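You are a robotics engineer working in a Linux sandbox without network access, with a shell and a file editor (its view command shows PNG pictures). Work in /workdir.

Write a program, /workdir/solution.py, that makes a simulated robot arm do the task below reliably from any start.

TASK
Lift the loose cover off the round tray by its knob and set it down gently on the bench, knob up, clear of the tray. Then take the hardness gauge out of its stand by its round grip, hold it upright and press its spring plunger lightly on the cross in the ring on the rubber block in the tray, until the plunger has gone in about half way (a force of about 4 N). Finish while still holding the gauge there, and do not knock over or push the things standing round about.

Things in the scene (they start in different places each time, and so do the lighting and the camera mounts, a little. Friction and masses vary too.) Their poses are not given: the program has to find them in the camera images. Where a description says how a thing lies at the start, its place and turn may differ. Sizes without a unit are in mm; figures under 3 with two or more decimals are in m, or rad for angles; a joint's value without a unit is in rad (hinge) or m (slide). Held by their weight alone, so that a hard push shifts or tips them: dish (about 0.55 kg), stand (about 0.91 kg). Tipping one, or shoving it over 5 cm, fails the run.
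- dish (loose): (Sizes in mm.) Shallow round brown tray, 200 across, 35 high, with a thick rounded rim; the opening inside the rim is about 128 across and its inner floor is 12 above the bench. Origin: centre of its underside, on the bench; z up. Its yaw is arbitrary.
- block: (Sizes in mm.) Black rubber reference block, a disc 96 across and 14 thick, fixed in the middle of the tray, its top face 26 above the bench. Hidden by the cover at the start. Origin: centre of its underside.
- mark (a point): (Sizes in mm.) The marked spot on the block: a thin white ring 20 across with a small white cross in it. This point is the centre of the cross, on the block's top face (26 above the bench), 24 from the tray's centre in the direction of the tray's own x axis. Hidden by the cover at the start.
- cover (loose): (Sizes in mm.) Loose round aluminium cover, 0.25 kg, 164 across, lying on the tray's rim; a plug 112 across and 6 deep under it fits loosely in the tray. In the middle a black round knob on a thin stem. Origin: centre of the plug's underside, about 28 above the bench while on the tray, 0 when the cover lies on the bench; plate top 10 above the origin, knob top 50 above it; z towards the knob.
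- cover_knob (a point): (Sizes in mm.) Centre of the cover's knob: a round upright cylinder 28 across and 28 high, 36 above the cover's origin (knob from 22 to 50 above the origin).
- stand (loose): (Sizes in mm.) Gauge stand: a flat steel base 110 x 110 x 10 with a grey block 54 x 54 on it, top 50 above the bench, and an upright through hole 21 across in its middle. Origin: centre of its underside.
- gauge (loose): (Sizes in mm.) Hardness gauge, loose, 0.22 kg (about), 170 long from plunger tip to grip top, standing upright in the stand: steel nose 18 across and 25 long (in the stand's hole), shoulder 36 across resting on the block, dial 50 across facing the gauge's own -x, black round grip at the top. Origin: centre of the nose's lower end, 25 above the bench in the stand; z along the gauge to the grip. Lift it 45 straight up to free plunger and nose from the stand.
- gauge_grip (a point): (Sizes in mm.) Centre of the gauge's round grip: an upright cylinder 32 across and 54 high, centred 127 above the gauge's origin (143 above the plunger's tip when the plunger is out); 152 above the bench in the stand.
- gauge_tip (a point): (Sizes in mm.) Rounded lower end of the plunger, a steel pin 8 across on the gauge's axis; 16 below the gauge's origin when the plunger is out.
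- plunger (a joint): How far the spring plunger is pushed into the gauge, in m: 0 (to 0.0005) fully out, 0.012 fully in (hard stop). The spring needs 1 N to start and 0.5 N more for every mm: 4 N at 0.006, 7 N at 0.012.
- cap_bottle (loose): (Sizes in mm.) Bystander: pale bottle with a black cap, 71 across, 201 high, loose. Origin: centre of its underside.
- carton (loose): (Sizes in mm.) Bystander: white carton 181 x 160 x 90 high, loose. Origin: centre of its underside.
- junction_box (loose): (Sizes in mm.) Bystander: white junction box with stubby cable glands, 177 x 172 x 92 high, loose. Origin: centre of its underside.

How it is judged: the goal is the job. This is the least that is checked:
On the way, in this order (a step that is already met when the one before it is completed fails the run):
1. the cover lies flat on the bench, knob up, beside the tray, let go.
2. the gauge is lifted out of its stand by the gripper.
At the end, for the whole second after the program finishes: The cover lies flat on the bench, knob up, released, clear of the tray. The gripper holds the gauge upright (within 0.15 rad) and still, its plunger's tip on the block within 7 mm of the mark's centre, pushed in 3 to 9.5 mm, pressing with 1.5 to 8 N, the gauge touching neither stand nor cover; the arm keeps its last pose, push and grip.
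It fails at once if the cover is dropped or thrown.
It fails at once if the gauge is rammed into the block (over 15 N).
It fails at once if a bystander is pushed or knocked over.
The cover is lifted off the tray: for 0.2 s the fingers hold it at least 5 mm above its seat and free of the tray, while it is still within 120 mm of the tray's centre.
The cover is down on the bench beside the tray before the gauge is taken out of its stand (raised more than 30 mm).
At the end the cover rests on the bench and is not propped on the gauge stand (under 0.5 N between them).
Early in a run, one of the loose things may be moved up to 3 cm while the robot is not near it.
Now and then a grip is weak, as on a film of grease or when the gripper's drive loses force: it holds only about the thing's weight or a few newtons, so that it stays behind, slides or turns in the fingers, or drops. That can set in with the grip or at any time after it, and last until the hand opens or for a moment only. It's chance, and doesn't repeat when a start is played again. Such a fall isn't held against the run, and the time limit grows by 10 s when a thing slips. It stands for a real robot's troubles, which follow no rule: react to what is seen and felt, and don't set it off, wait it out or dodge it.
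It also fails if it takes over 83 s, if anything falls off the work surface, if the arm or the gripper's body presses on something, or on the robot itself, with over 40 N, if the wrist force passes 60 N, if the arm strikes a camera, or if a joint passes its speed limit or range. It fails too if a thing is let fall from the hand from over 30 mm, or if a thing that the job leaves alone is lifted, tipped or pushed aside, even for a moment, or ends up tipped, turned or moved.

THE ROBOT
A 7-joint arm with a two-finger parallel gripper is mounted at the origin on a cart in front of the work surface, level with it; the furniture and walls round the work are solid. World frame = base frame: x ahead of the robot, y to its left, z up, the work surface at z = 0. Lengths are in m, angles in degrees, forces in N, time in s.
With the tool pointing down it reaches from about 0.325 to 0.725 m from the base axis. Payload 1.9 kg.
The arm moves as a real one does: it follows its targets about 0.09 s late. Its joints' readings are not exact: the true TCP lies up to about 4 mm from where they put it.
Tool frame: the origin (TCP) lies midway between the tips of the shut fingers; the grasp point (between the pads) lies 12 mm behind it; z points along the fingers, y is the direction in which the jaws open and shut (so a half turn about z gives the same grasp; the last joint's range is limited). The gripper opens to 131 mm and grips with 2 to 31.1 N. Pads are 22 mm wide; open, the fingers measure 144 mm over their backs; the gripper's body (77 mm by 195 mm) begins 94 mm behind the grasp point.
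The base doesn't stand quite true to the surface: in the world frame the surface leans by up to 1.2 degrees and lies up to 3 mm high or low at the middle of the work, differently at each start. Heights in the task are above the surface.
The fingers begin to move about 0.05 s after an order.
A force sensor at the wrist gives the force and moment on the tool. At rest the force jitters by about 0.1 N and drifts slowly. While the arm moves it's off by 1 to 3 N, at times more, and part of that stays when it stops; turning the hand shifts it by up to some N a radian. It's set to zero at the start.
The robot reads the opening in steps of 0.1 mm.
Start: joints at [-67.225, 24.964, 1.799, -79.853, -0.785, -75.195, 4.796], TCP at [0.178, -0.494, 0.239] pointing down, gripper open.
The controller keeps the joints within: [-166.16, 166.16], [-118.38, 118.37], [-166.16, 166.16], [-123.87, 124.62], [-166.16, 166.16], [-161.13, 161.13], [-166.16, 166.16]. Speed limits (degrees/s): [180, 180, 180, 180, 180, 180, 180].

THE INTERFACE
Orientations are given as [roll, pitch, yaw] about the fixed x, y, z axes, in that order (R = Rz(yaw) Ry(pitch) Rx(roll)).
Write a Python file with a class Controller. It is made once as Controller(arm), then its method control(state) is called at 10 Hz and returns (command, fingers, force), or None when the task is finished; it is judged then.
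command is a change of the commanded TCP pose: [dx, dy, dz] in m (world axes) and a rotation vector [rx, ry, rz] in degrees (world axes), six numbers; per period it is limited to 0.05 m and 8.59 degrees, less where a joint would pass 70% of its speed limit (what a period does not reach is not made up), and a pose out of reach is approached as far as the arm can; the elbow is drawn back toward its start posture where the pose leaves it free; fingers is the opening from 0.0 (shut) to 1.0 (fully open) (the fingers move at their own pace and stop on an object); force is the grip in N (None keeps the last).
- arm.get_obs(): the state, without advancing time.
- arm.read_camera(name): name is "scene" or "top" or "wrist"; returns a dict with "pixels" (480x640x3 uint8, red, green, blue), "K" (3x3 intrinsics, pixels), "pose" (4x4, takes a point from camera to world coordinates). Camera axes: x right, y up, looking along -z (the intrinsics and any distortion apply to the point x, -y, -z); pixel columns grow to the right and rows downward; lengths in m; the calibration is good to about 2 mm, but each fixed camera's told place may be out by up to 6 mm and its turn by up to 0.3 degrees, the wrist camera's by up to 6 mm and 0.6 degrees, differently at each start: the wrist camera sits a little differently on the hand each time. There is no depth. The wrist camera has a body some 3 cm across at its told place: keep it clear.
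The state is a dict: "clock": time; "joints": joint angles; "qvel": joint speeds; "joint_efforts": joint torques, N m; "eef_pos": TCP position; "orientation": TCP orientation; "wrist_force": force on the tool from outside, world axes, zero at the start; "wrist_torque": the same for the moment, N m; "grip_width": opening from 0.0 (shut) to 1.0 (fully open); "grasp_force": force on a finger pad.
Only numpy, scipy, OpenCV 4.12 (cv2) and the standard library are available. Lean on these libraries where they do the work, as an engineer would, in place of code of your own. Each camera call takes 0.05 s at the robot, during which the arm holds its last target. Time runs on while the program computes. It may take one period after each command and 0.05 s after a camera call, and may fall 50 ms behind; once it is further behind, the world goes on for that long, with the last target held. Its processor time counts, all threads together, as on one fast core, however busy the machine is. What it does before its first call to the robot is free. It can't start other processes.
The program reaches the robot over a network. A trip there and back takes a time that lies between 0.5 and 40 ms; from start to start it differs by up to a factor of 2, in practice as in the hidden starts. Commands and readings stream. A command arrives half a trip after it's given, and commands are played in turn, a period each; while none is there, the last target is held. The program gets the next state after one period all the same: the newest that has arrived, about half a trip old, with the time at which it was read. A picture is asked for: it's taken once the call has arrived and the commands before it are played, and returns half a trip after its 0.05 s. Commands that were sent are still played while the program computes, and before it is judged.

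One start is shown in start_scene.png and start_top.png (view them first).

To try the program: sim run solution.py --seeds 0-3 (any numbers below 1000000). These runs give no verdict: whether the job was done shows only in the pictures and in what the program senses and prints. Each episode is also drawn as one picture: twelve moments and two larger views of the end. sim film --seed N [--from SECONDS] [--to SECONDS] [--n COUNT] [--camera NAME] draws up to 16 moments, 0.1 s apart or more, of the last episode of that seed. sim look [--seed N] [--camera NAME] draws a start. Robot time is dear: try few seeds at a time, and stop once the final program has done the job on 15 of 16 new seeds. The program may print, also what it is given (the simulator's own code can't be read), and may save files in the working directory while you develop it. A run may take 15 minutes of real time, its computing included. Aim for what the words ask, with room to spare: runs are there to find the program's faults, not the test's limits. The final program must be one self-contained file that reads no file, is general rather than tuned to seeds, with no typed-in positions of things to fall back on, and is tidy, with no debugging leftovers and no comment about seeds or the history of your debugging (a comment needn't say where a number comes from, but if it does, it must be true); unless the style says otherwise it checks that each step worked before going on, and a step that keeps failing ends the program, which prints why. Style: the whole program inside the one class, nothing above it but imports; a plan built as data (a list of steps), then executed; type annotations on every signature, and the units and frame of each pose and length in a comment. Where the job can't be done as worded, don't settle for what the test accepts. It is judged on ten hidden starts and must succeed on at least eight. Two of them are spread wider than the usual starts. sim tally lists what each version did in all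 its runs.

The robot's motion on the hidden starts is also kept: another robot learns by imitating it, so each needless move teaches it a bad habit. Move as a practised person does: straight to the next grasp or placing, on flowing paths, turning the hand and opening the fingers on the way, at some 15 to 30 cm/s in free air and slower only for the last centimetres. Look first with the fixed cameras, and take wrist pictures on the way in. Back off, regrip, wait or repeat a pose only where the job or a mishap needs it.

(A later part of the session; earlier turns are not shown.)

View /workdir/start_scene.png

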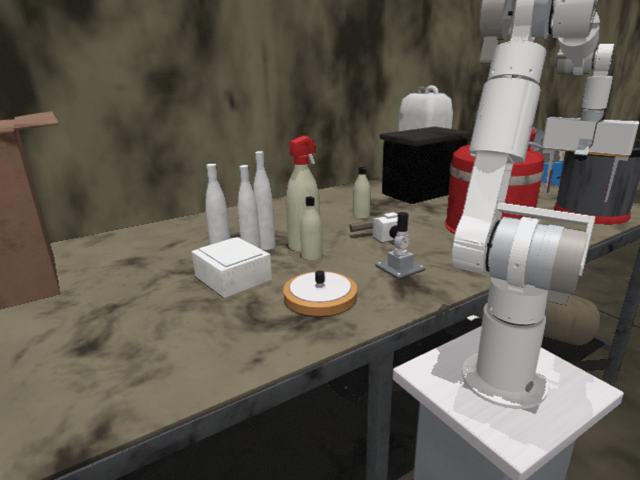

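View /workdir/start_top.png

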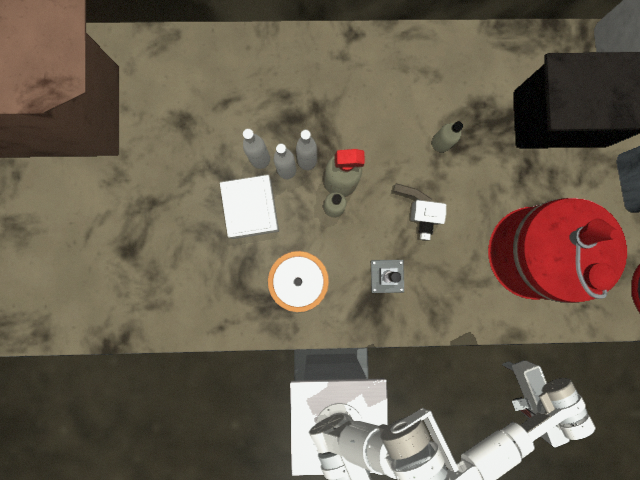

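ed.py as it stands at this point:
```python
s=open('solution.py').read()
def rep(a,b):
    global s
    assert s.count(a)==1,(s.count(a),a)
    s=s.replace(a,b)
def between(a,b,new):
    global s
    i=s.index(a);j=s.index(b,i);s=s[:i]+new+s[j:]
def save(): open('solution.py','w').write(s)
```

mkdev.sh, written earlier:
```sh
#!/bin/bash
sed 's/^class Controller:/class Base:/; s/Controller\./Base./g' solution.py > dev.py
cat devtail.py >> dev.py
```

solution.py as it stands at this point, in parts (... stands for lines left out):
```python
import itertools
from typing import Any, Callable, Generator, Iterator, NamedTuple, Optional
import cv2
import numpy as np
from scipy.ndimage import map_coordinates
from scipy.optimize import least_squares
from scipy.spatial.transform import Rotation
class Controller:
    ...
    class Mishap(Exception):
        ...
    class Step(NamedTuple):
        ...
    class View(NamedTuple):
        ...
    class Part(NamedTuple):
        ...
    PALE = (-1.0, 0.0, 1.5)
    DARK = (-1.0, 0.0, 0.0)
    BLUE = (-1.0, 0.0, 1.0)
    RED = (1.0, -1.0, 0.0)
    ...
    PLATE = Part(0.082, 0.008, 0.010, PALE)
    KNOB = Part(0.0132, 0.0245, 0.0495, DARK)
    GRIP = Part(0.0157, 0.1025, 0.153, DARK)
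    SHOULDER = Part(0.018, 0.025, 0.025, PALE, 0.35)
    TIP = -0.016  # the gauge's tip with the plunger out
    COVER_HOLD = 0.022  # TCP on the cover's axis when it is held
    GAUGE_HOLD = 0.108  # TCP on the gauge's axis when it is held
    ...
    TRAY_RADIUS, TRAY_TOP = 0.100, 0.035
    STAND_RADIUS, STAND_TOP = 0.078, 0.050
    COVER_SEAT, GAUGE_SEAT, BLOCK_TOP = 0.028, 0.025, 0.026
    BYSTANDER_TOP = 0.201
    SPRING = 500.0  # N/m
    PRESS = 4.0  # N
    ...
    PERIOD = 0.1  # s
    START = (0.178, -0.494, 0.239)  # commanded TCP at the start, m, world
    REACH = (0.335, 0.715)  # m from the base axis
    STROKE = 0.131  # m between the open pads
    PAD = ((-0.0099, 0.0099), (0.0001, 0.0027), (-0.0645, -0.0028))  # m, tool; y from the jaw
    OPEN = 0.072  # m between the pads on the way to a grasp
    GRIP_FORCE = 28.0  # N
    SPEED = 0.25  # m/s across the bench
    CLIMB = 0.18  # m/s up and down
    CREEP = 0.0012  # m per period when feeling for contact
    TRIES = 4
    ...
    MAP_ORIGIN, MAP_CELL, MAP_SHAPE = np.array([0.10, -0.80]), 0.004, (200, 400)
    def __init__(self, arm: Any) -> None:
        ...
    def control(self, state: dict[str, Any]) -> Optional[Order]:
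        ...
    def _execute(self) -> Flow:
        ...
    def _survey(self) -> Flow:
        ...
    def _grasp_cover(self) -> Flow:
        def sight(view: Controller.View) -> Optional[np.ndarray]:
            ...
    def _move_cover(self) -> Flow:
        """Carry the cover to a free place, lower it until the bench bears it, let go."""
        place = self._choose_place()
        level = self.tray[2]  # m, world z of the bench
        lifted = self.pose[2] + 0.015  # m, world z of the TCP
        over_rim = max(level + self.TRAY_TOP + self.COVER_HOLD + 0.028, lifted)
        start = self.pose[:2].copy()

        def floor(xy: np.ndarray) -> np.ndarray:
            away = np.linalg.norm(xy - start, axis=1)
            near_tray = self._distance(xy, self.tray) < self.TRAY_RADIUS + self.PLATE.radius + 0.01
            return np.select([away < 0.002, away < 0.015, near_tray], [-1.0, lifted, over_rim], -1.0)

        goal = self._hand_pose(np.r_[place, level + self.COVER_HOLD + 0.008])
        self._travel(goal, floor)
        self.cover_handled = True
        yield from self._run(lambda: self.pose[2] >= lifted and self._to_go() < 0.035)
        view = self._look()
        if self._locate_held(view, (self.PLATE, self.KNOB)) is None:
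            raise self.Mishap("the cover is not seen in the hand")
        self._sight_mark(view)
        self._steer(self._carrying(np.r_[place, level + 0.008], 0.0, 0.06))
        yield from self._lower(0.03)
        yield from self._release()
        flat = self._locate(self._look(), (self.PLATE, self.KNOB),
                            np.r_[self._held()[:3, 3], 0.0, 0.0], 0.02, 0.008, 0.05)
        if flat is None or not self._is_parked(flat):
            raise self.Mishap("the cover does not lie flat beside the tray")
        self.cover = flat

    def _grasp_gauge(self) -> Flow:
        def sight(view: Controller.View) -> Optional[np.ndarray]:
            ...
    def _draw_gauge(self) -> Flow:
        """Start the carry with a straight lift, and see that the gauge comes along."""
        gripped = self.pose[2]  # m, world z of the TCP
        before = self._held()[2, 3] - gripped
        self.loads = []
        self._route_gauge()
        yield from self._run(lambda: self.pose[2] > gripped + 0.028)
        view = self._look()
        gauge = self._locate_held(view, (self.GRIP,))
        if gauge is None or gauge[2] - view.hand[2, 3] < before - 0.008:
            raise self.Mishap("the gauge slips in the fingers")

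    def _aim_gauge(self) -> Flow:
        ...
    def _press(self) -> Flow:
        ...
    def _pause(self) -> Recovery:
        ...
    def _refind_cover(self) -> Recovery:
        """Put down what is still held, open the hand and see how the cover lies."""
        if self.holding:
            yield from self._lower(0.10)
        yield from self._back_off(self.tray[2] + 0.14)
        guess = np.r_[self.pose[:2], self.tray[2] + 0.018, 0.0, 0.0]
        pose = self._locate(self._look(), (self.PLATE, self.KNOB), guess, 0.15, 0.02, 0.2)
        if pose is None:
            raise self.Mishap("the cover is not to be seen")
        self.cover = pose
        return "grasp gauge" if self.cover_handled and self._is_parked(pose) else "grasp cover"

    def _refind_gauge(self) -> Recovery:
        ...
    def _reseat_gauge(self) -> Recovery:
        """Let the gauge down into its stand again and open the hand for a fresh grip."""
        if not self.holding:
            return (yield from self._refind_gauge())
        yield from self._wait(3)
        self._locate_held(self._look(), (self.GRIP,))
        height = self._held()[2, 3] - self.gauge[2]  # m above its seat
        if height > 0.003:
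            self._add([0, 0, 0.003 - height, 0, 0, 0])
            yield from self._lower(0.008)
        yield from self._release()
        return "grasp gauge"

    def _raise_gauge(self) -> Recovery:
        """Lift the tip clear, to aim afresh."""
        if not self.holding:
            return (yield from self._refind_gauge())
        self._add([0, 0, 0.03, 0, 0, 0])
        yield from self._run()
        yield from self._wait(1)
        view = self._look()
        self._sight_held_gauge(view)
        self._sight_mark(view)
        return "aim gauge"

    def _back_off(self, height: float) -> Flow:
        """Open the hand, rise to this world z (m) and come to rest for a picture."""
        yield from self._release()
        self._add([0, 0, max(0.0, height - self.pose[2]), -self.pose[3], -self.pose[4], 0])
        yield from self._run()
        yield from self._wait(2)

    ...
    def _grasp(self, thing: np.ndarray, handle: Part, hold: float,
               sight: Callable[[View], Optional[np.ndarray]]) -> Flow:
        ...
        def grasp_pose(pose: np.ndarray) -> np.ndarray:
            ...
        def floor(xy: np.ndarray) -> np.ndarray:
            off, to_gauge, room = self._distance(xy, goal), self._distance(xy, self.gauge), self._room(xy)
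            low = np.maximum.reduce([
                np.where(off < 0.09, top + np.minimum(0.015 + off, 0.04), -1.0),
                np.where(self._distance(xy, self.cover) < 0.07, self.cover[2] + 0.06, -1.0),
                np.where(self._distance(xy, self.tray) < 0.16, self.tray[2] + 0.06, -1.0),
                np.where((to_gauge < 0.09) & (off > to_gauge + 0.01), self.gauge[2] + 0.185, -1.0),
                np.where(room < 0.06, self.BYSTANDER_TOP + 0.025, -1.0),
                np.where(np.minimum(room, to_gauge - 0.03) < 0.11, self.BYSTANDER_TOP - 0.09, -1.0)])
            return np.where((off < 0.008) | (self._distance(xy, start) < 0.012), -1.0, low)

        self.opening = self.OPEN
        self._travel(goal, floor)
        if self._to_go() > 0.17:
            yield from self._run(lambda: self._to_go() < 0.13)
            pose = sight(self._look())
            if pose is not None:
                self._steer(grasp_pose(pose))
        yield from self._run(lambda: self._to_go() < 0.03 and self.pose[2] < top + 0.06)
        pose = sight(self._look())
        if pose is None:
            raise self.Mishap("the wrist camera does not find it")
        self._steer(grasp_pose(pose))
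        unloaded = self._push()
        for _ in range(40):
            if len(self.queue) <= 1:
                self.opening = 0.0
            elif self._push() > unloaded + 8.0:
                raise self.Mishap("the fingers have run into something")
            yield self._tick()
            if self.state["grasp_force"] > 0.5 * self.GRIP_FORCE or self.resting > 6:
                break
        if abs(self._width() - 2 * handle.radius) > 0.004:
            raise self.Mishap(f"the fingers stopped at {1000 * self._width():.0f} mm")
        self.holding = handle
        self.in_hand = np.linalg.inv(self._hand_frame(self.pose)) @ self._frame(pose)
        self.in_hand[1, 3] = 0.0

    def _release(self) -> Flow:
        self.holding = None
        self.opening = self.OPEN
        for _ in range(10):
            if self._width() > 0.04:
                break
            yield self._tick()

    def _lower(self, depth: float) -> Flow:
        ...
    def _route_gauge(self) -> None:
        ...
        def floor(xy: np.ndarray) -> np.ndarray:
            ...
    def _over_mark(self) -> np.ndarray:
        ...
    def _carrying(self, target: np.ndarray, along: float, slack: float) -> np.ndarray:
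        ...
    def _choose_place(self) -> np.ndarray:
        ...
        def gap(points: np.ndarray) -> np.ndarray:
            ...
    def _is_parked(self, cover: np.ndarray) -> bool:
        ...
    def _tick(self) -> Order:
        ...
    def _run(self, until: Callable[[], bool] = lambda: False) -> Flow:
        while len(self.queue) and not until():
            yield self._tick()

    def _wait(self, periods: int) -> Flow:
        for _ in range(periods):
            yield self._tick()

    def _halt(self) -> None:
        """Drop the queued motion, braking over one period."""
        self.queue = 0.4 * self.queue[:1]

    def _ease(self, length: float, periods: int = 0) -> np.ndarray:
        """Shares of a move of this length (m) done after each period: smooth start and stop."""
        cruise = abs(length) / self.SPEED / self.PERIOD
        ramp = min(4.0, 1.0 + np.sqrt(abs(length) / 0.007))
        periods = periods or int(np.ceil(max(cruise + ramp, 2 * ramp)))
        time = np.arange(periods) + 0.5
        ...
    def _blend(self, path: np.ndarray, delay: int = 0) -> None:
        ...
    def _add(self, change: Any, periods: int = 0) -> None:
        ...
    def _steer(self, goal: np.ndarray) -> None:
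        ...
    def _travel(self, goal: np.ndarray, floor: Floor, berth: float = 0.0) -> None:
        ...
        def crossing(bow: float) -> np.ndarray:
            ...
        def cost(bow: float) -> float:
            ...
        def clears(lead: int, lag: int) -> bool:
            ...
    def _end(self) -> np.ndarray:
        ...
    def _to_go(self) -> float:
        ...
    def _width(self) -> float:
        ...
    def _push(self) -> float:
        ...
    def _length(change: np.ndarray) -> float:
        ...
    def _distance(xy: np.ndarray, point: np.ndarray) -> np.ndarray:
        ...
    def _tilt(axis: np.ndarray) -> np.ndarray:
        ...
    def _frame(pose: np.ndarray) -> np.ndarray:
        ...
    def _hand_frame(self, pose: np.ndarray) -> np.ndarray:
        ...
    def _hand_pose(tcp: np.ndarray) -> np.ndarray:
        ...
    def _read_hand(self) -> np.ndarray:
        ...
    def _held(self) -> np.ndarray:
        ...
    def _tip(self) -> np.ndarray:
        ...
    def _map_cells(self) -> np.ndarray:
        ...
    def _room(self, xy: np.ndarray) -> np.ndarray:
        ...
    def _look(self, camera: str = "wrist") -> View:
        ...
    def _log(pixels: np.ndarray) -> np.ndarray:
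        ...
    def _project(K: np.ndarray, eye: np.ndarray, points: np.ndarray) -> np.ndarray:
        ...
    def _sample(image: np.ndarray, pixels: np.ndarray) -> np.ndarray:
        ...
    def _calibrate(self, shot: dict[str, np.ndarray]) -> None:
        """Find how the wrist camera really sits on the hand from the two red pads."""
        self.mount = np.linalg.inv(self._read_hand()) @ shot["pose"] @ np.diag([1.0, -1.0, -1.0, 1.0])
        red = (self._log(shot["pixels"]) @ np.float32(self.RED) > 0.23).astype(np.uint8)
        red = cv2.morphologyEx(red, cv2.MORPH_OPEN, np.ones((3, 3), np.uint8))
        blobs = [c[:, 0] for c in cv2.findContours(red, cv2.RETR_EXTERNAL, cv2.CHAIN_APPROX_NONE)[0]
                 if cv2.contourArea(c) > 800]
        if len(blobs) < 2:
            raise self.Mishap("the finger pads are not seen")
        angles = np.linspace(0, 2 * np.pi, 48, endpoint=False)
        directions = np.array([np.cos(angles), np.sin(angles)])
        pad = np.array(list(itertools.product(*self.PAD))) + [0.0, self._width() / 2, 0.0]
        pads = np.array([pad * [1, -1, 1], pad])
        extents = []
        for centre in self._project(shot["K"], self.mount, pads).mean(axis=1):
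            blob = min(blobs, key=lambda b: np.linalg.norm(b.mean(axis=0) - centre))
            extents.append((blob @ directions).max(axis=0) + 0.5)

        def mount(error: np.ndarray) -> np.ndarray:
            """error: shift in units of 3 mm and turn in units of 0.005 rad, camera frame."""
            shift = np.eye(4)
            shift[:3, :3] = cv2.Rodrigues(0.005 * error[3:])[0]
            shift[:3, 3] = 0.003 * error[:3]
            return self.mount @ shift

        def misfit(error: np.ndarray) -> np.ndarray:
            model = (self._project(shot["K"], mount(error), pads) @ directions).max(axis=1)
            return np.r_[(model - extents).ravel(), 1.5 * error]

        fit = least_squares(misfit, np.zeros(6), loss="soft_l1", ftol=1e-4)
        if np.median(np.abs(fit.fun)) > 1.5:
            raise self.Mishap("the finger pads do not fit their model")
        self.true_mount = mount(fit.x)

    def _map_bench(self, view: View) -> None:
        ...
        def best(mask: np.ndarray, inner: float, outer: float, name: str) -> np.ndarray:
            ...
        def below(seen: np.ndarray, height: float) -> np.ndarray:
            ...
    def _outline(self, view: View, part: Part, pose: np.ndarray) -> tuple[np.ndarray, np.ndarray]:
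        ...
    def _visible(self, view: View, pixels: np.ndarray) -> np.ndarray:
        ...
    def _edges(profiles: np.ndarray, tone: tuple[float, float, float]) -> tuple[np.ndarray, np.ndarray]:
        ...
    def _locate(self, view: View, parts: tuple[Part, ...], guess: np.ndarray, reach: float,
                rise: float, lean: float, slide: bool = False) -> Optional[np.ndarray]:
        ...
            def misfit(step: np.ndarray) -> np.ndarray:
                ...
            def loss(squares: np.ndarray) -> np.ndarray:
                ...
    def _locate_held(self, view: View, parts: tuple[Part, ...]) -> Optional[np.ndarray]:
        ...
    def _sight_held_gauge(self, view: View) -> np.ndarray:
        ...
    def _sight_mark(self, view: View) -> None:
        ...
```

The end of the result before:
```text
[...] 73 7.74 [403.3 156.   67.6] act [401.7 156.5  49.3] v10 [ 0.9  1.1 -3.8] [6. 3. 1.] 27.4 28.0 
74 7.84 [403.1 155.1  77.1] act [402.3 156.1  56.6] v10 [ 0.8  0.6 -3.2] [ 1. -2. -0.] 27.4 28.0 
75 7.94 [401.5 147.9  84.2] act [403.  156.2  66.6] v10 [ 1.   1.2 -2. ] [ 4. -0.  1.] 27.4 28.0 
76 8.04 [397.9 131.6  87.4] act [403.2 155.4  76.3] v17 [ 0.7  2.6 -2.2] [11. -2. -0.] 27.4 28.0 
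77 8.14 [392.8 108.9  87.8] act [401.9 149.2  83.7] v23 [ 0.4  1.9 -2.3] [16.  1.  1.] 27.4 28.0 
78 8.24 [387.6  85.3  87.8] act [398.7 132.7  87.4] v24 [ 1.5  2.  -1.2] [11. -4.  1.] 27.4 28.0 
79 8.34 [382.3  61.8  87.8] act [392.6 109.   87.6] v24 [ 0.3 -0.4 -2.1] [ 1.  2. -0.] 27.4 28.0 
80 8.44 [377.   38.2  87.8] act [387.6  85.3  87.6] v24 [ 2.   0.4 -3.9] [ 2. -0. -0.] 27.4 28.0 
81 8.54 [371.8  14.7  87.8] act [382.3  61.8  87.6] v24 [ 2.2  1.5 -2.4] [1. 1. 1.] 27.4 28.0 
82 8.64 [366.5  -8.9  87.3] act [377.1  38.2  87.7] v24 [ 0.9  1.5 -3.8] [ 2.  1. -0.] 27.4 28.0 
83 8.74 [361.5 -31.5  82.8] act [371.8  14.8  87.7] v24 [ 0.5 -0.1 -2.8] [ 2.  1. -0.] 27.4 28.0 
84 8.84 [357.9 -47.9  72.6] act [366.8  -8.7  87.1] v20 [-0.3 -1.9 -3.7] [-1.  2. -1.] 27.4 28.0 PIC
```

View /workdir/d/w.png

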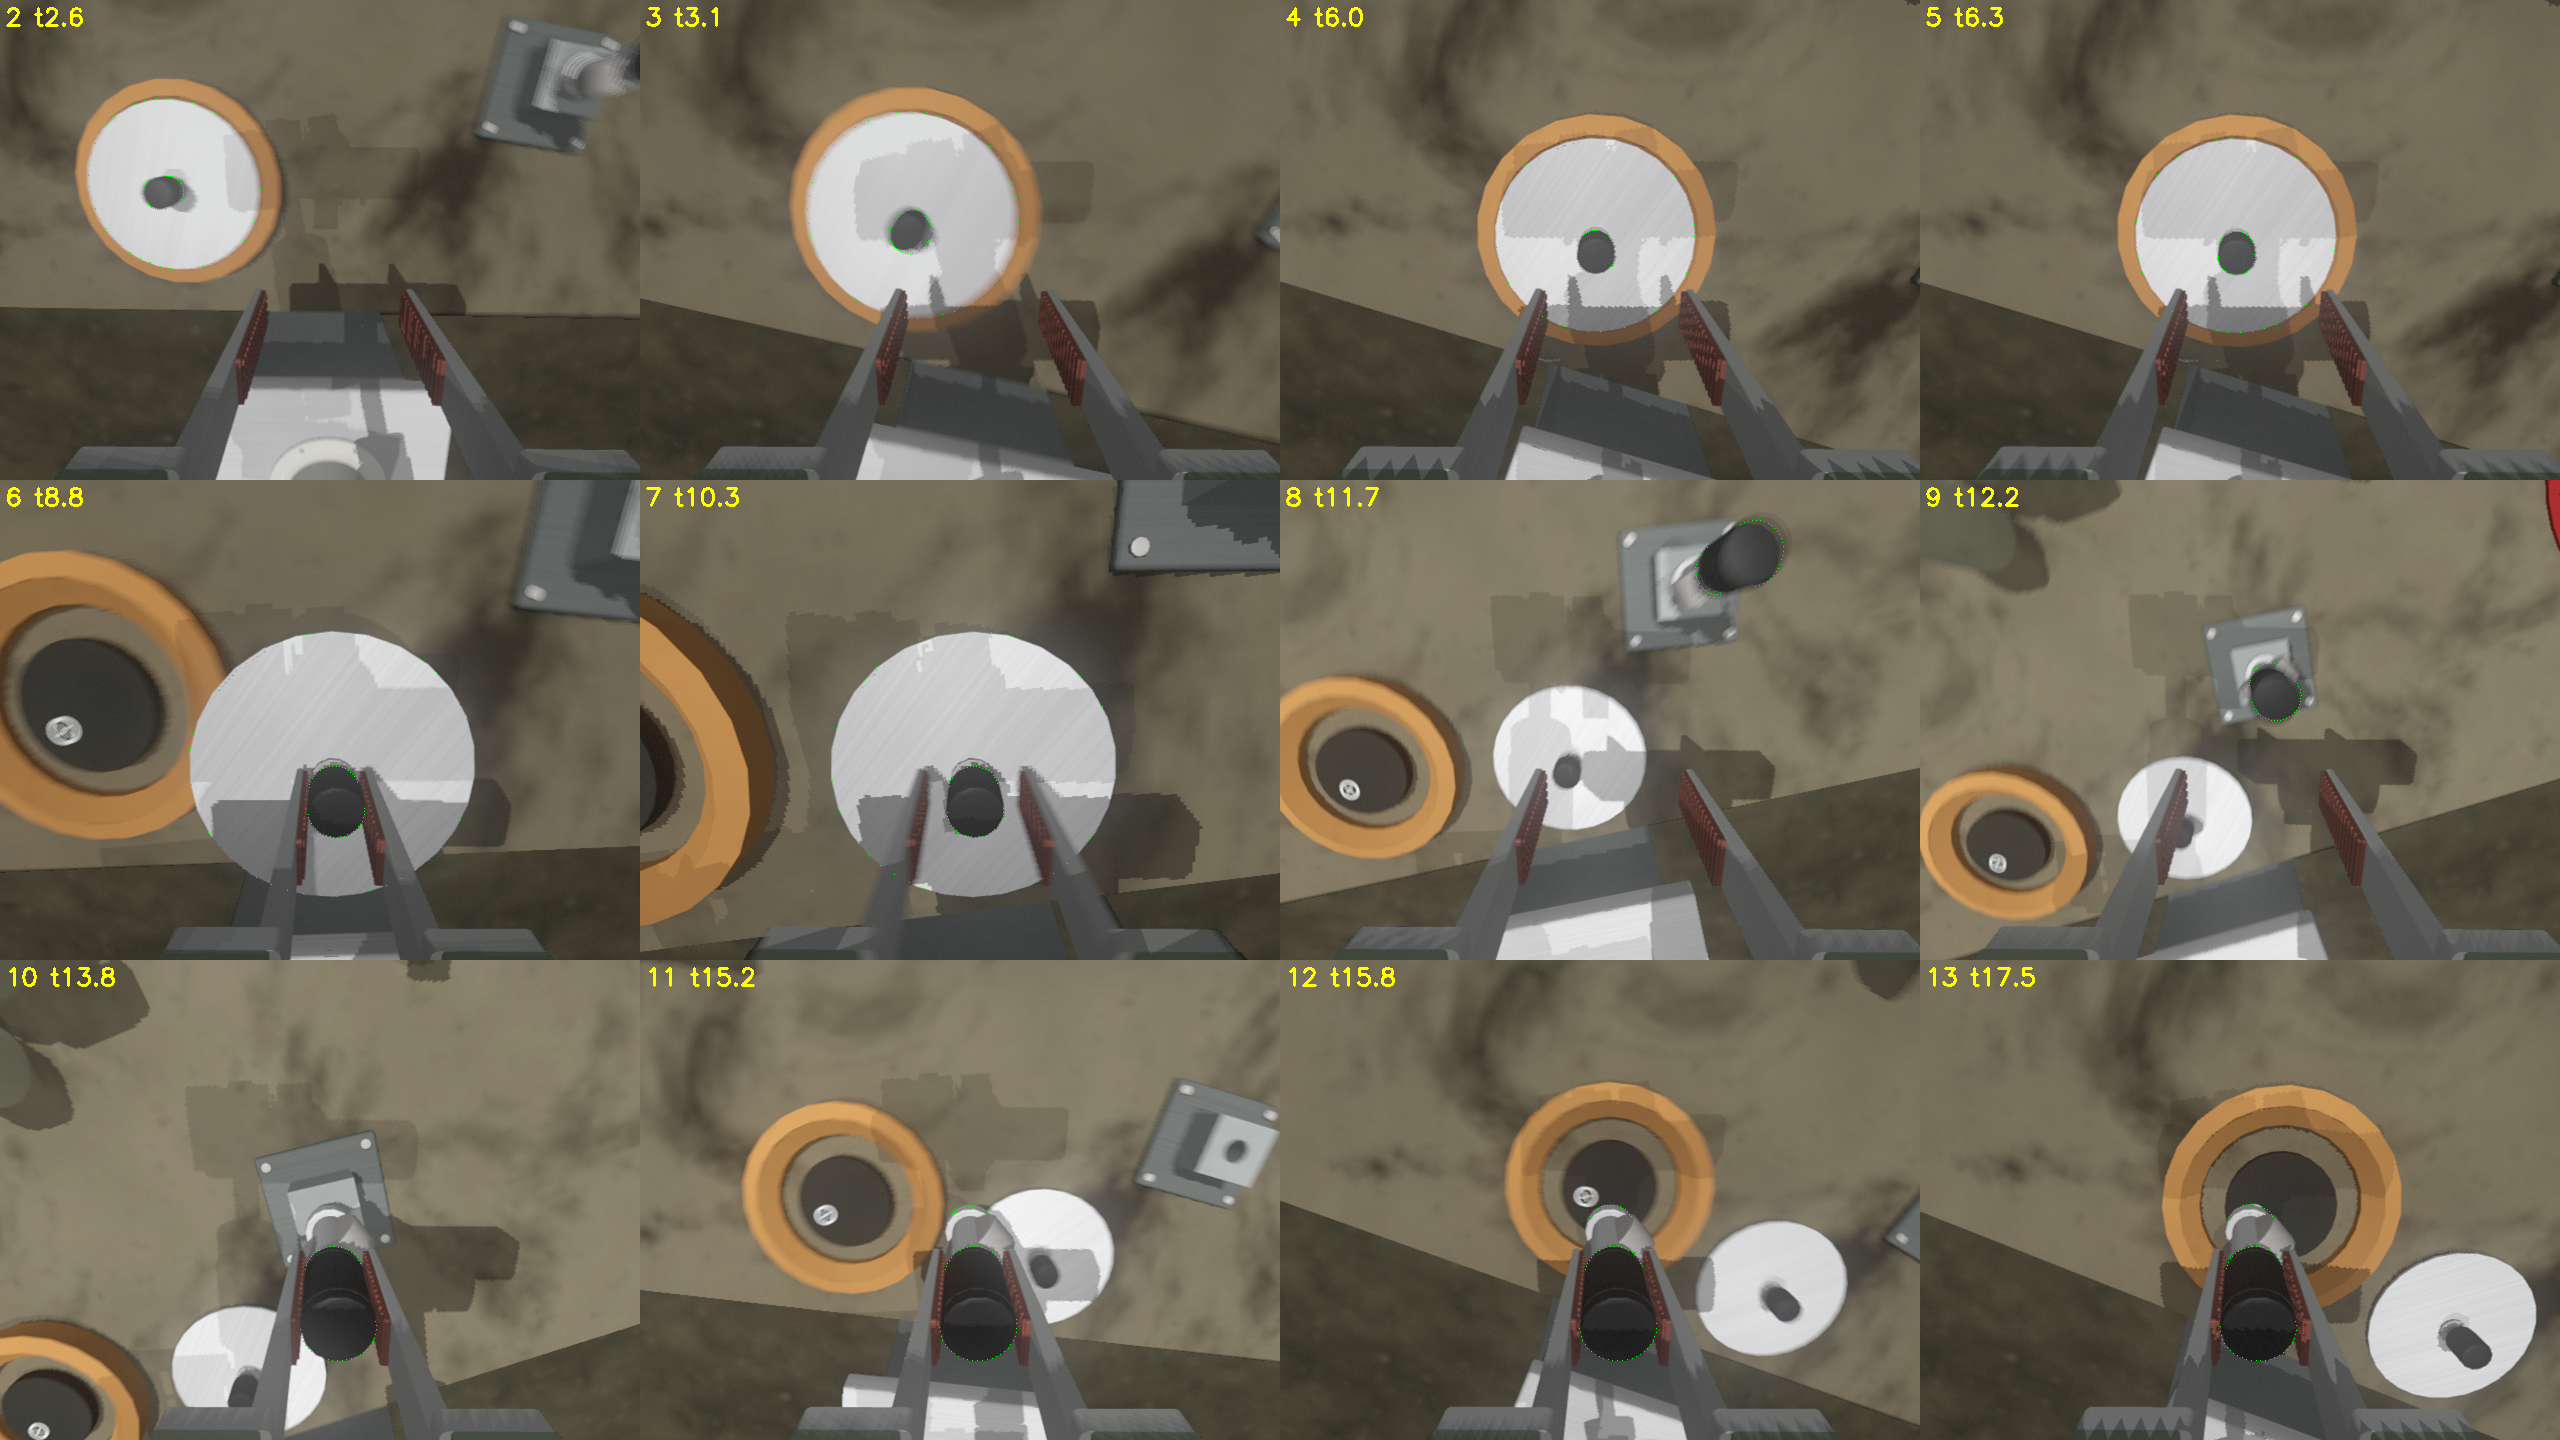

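```bash
cd /workdir; python3 - <<'E'
from ed import *
import ed
rep('''        yield from self._run(lambda: self.pose[2] >= lifted and''','''        yield from self._lift(0.02)
        yield from self._run(lambda: self.pose[2] >= lifted and''')
rep('''        gripped = self.pose[2]  # m, world z of the TCP
        before = self._held()[2, 3] - gripped
''','''        before = self.in_hand[2, 3]  # m, tool
''')
between("        yield from self._run(lambda: self.pose[2] > gripped + 0.028)",'''            raise self.Mishap("the gauge slips''','''        yield from self._lift(0.018)
        if self._locate_held(self._look(), (self.GRIP,)) is None or self.in_hand[2, 3] > before + 0.007:
''')
rep('''    def _release(self)''','''    def _lift(self, height: float) -> Flow:
        """Play the first `height` (m) of a queued lift, feeling that the grip stays firm."""
        until = self.pose[2] + height
        while len(self.queue) and self.pose[2] < until:
            yield self._tick()
            if self.state["grasp_force"] < 0.8 * self.GRIP_FORCE:
                raise self.Mishap("the grip has gone weak")

    def _release(self)''')
rep('''> 0.5 * self.GRIP_FORCE or''','''> 0.8 * self.GRIP_FORCE or''')
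between('''        """Put down what is still held''','''        yield from self._back_off(self.tray[2] + 0.14)''','''        """Put the cover down if it is still held, open the hand and see how it lies."""
        if self.holding and self._distance(self.pose[:2], self.cover) < 0.008:
            if (yield from self._reseat(self.cover, (self.PLATE, self.KNOB))):
                return "grasp cover"
        if self.holding:
            self.holding = None
            yield from self._lower(0.10)
''')
between('''        if not self.holding:
            return (yield from self._refind_gauge())
        yield from self._wait(3)''','''    def _raise_gauge''','''        if self.holding and (yield from self._reseat(self.gauge, (self.GRIP,))):
            return "grasp gauge"
        return (yield from self._raise_gauge())

''')
rep('''    def _back_off(self''','''    def _reseat(self, seat: np.ndarray, parts: tuple[Part, ...]) -> Generator[Order, None, bool]:
        """Lower the held thing to the pose it was taken from and let go; False if it won't go."""
        handle, self.holding = self.holding, None
        yield from self._wait(2)
        self._locate_held(self._look(), parts)
        height = self._held()[2, 3] - seat[2]  # m above its seat
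        if height > 0.003 and self._width() > handle.radius:
            self._add([0, 0, 0.002 - height, 0, 0, 0])
            yield from self._lower(0.012)
            self._locate_held(self._look(), parts)
            if self._held()[2, 3] > seat[2] + 0.008:
                self.holding = handle
                return False
        yield from self._release()
        return True

    def _back_off(self''')
between('''    def _halt(self)''','''    def _ease''','''    def _halt(self) -> None:
        """Drop the queued motion, braking over one period."""
        self.queue = 0.3 * self.queue[:1]

''')
rep('''        red = (self._log(shot["pixels"]) @ np.float32(self.RED) > 0.23).astype(np.uint8)
        red = cv2.morphologyEx(red,''','''        red = self._log(shot["pixels"]) @ np.float32(self.RED)
        red = (red > np.median(red[::8, ::8]) + 0.17).astype(np.uint8)
        red = cv2.morphologyEx(red,''')
save()
E
cat > stress.py <<'E'
import pickle,cv2,numpy as np,glob
from solution import Controller as C
np.set_printoptions(precision=1,suppress=True,linewidth=220)
class Arm:
    def read_camera(s,n): return s.d[n]
a=Arm(); rng=np.random.default_rng(0)
S=[]
for f in sorted(glob.glob('d/r*.pkl')):
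    L,P=pickle.load(open(f,'rb')); S.append((f,{p['name']:p for p in P[:2]},P[0]['st']))
def run(d,st,fn):
    a.d={k:dict(v,pixels=np.clip(fn(v['pixels'].astype(float)),0,255).astype(np.uint8)) for k,v in d.items()}
    c=C(a);c.state=st;list(c._survey());c.pose[:2]=c.tray[:2];return c,c._choose_place()
for name,fn in dict(dark=lambda x:x*.55+rng.normal(0,2,x.shape),bright=lambda x:x*1.45,warm=lambda x:x*[1.1,1,.85],cool=lambda x:x*[.9,1,1.15],haze=lambda x:x*.8+35,gamma=lambda x:255*(x/255)**1.35).items():
    W=[]
    for f,d,st in S:
        c0,p0=run(d,st,lambda x:x)
        try:
            c,p=run(d,st,fn); W.append(1e3*np.r_[abs(c.tray-c0.tray).max(),abs(c.stand-c0.stand).max(),abs(c.true_mount-c0.true_mount)[:3,3].max(),abs(c.bench_edge-c0.bench_edge),.142-c0._room(p[None])[0],abs(c.clearance-c0.clearance)[50:130,100:300].max()])
        except C.Mishap as e: print(name,f,e)
    print(name,np.max(W,0))
E
python3 stress.py
cat >> devtail.py <<'E'

class Inject(Controller):
    def control(s,st):
        mode,par=open('/workdir/fault').read().split(); par=float(par)
        if not hasattr(s,'ph'): s.ph=0; s.n=0
        h=s.holding
        if s.ph==0:
            if mode=='drop' and h is s.KNOB and s._distance(s.pose[:2],s.tray)>par: s.ph=1
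            if mode in('stay','grease') and h is s.GRIP and s.pose[2]>s.gauge[2]+.108+par: s.ph=1
            if mode=='cstay' and h is s.KNOB and s.pose[2]>s.cover[2]+.022+par: s.ph=1
            if mode=='weak' and h is s.GRIP and s._distance(s.pose[:2],s.stand)>par: s.ph=1
        if s.ph==1 and mode=='grease': st=dict(st,grasp_force=28.)
        c=super().control(st)
        if c is not None and s.ph==1:
            if s.opening>.05: s.ph=2
            elif mode=='weak': c=(c[0],c[1],2.)
            elif mode=='drop':
                s.n+=1
                if s.n<=2: c=(c[0],.031/.131,c[2])
            else: c=(c[0],(.0285 if mode=='cstay' else .0325)/.131,c[2])
        return c
Plain=Controller
if os.path.exists('/workdir/fault'): Controller=Inject
E
./mkdev.sh; touch verbose
for t in "drop 0.06:112" "grease 0.003:113" "stay 0.002:114" "weak 0.05:115"; do echo "${t%:*}" > fault; echo "== $t"; sim run dev.py --seeds ${t#*:}; done; rm fault
```

```text
dark d/r428_-251.pkl there is no free place for the cover
dark d/r491_-112.pkl there is no free place for the cover
dark [  0.    0.9   1.6   4.    7.6 398. ]
bright [2.  1.  0.8 0.  7.6 4. ]
warm [  0.    1.2   0.1   0.    7.6 343. ]
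cool [ 0.   0.9  0.2  0.  31.7 49.6]
haze d/r402_158.pkl the finger pads do not fit their model
haze d/r431_144.pkl the finger pads do not fit their model
haze [ 2.   2.   2.   4.   2.8 52.7]
gamma d/r428_-251.pkl there is no free place for the cover
gamma d/r483_-140.pkl there is no free place for the cover
gamma [  2.    2.    0.7   0.    7.6 388.8]
== drop 0.06:112
seed 112: ran (15.6 s)
  peaks (forces smoothed over 0.04 s; joint_speed as a share of its limit): {'wrist_N': 4.93, 'joint_speed': 0.25}
  printed:
    2.8 2 [82, 13] [413.1 196.   16.8   1.6   1.7] [100.  77.] tcp [377.9  64.2 203. ]
    3.3 3 [82, 13] [414.6 194.2  18.8  -6.3   4.1] [100.  62.] tcp [403.3 153.8 127.1]
    5.6 s, move cover: it has slipped out of the fingers
    6.9 4 [82, 13] [505.2 381.8 -11.3 -13.   -5.5] [100. 100.] tcp [490.2 354.6 130.8]
    8.7 5 [16] [ 470.1 -153.9   11.2   -0.1   -0.1] [88.] tcp [482.6   3.5 220.9]
    9.2 6 [16] [ 468.2 -150.1    5.9   -0.3   -0.1] [64.] tcp [ 475.5 -101.3  212.7]
    10.7 7 [16] [ 468.4 -150.7   27.8    1.1    3.5] [100.] tcp [ 466.7 -149.8  121. ]
    12.0 8 [16, 18] [447.4  42.3  91.5  10.3   8.6] [100. 100.] tcp [445.9  41.2 184.1]
    12.6 9 [16, 18] [432.5 158.6  75.6   5.4  22.1] [100.  79.] tcp [432.3 157.1 167.2]
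    14.2 10 [16, 18] [434.4 179.7  26.6  10.4   5.7] [100. 100.] tcp [432.8 177.9 119.5]
    pressing with 4.4 N; as seen, the tip is 2.2 mm from the cross and 6.2 mm in, and the gauge leans 0.012 rad
    done: the gauge is pressed on the mark
    log 414_194
seed 112 drawn, picture: /workdir/pics/film_35_112.png
1 run
== grease 0.003:113
seed 113: ran (12.86 s)
  peaks (forces smoothed over 0.04 s; joint_speed as a share of its limit): {'wrist_N': 4.79, 'joint_speed': 0.19}
  printed:
    1.6 2 [82, 13] [ 436.  -136.1   25.1   16.9   -6.1] [100. 100.] tcp [ 359.8 -249.2  202.7]
    2.1 3 [82, 13] [ 436.6 -137.5   25.5   18.5   -5. ] [100. 100.] tcp [ 413.7 -172.6  131.9]
    4.5 4 [82, 13] [ 468.  -309.7   61.1    0.3    5.3] [100. 100.] tcp [ 467.9 -309.2   82.8]
    6.1 5 [82, 13] [ 476.3 -352.5   -3.3    6.8   14.5] [100. 100.] tcp [ 475.9 -351.9   19.5]
    7.8 6 [16] [470.8  79.4  22.3  -0.    0.1] [100.] tcp [479.6 -56.7 224.2]
    8.3 7 [16] [471.3  78.2  20.2   0.    0.1] [100.] tcp [474.9  36.3 220.6]
    9.8 8 [16] [470.2  78.2  27.6  -0.4   5.8] [100.] tcp [469.7  78.3 134.6]
    10.6 9 [16, 18] None [13.  0.] tcp [452.1   7.7 197.1]
    10.6 9 [16] None [15.] tcp [452.1   7.7 197.1]
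    10.6 s, aim gauge: the gauge is not seen in the hand
    11.5 10 [16, 18] None [21. 16.] tcp [445.8 -15.2 227. ]
    11.5 10 [16] None [21.] tcp [445.8 -15.2 227. ]
    giving up at 'aim gauge': the gauge is not seen in the hand
    log 436_-137
seed 113 drawn, picture: /workdir/pics/film_36_113.png
1 run
== stay 0.002:114
seed 114: ran (16.27 s)
  peaks (forces smoothed over 0.04 s; joint_speed as a share of its limit): {'wrist_N': 8.82, 'joint_speed': 0.24}
  printed:
    1.5 2 [82, 13] [ 505.8 -242.4   23.3   10.     5.3] [100. 100.] tcp [ 391.6 -333.3  202. ]
    2.0 3 [82, 13] [ 505.5 -244.    23.9   11.4   11.8] [100. 100.] tcp [ 468.5 -273.3  129.9]
    4.4 4 [82, 13] [ 381.3 -119.6   62.9    3.2   12. ] [100. 100.] tcp [ 381.4 -119.4   84.6]
    6.1 5 [82, 13] [349.1 -88.7  -5.2 -13.4  -3.2] [100. 100.] tcp [348.6 -87.9  16.1]
    7.4 6 [16] [482.6 100.7  18.2   0.   -0. ] [100.] tcp [393.5 -23.9 190.4]
    7.9 7 [16] [483.5  99.9  18.   -0.    0.1] [100.] tcp [453.2  59.4 216.7]
    9.4 s, draw gauge: the grip has gone weak
    9.6 8 [16] [482.8  99.6  18.    0.5  -2.8] [100.] tcp [484.2 100.1 149.3]
    9.9 9 [16] [482.2 100.2  17.4  -0.2   0. ] [100.] tcp [483.4  99.9 148.8]
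    11.3 10 [16] [481.4  99.3  24.7  -1.7   2.7] [100.] tcp [481.7  99.7 131.9]
    12.7 11 [16, 18] [ 511.8 -117.2   86.7   -1.1   10.5] [100.  95.] tcp [ 513.  -116.8  193.7]
    13.2 12 [16, 18] [ 526.6 -208.8   85.     0.3    7.3] [100.  95.] tcp [ 527.6 -208.5  192.2]
    14.9 13 [16, 18] [ 531.8 -251.2   31.6   -2.     6.5] [100.  94.] tcp [ 532.7 -250.7  138.9]
    pressing with 4.5 N; as seen, the tip is 0.3 mm from the cross and 6.2 mm in, and the gauge leans 0.007 rad
    done: the gauge is pressed on the mark
    log 505_-243
seed 114 drawn, picture: /workdir/pics/film_37_114.png
1 run
== weak 0.05:115
seed 115: ran (15.95 s)
  peaks (forces smoothed over 0.04 s; joint_speed as a share of its limit): {'wrist_N': 5.23, 'joint_speed': 0.25}
  printed:
    1.5 2 [82, 13] [ 404.1 -153.7   24.5    3.6   -9.8] [100. 100.] tcp [ 326.  -271.4  201.7]
    2.0 3 [82, 13] [ 404.2 -155.4   25.3    1.    -9.5] [100. 100.] tcp [ 379.5 -192.   131.1]
    4.4 4 [82, 13] [ 576.6 -108.    60.7   -1.1   -7.3] [100. 100.] tcp [ 576.3 -107.6   82.2]
    6.1 5 [82, 13] [620.  -96.1  -4.4  -7.3  14.4] [100. 100.] tcp [620.1 -96.   17. ]
    7.5 6 [16] [496.8  87.   22.   -0.    0. ] [100.] tcp [575.6 -29.2 194.1]
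    8.0 7 [16] [495.7  88.2  16.6  -0.1   0.1] [100.] tcp [521.4  48.9 219.8]
    9.6 8 [16] [495.4  88.1  39.1  -0.4   3.6] [100.] tcp [494.7  88.3 144.6]
    10.5 9 [16, 18] [448.9 -30.   91.8   1.1  45.1] [100.  83.] tcp [451.5 -29.7 193.5]
    11.0 10 [16, 18] [ 422.4 -105.3   84.3   -8.4  -48.2] [100.  89.] tcp [ 413.9 -103.3  188.9]
    12.1 11 [16, 18] None [100.  22.] tcp [ 391.1 -132.7  149. ]
    12.1 11 [16] [ 390.8 -133.    24.3   -3.8  -22.8] [100.] tcp [ 391.1 -132.7  149. ]
    pressing with 4.2 N; as seen, the tip is 5.9 mm from the cross and 15.0 mm in, and the gauge leans 0.023 rad
    12.1 s, press: the gauge has shifted in the fingers
    12.9 12 [16, 18] [ 384.6 -130.9   62.9   19.1   54.9] [100.  78.] tcp [ 390.4 -132.6  178.5]
    12.9 13 [16, 18] [ 384.3 -130.9   64.8   20.8   64.9] [100.  78.] tcp [ 390.4 -132.6  178.5]
    14.6 14 [16, 18] [ 396.7 -134.5   36.     1.7    5.4] [100.  89.] tcp [ 395.8 -134.   149.2]
    pressing with 4.2 N; as seen, the tip is 0.2 mm from the cross and 3.3 mm in, and the gauge leans 0.006 rad
    done: the gauge is pressed on the mark
    log 404_-155
seed 115 drawn, picture: /workdir/pics/film_38_115.png
1 run
```

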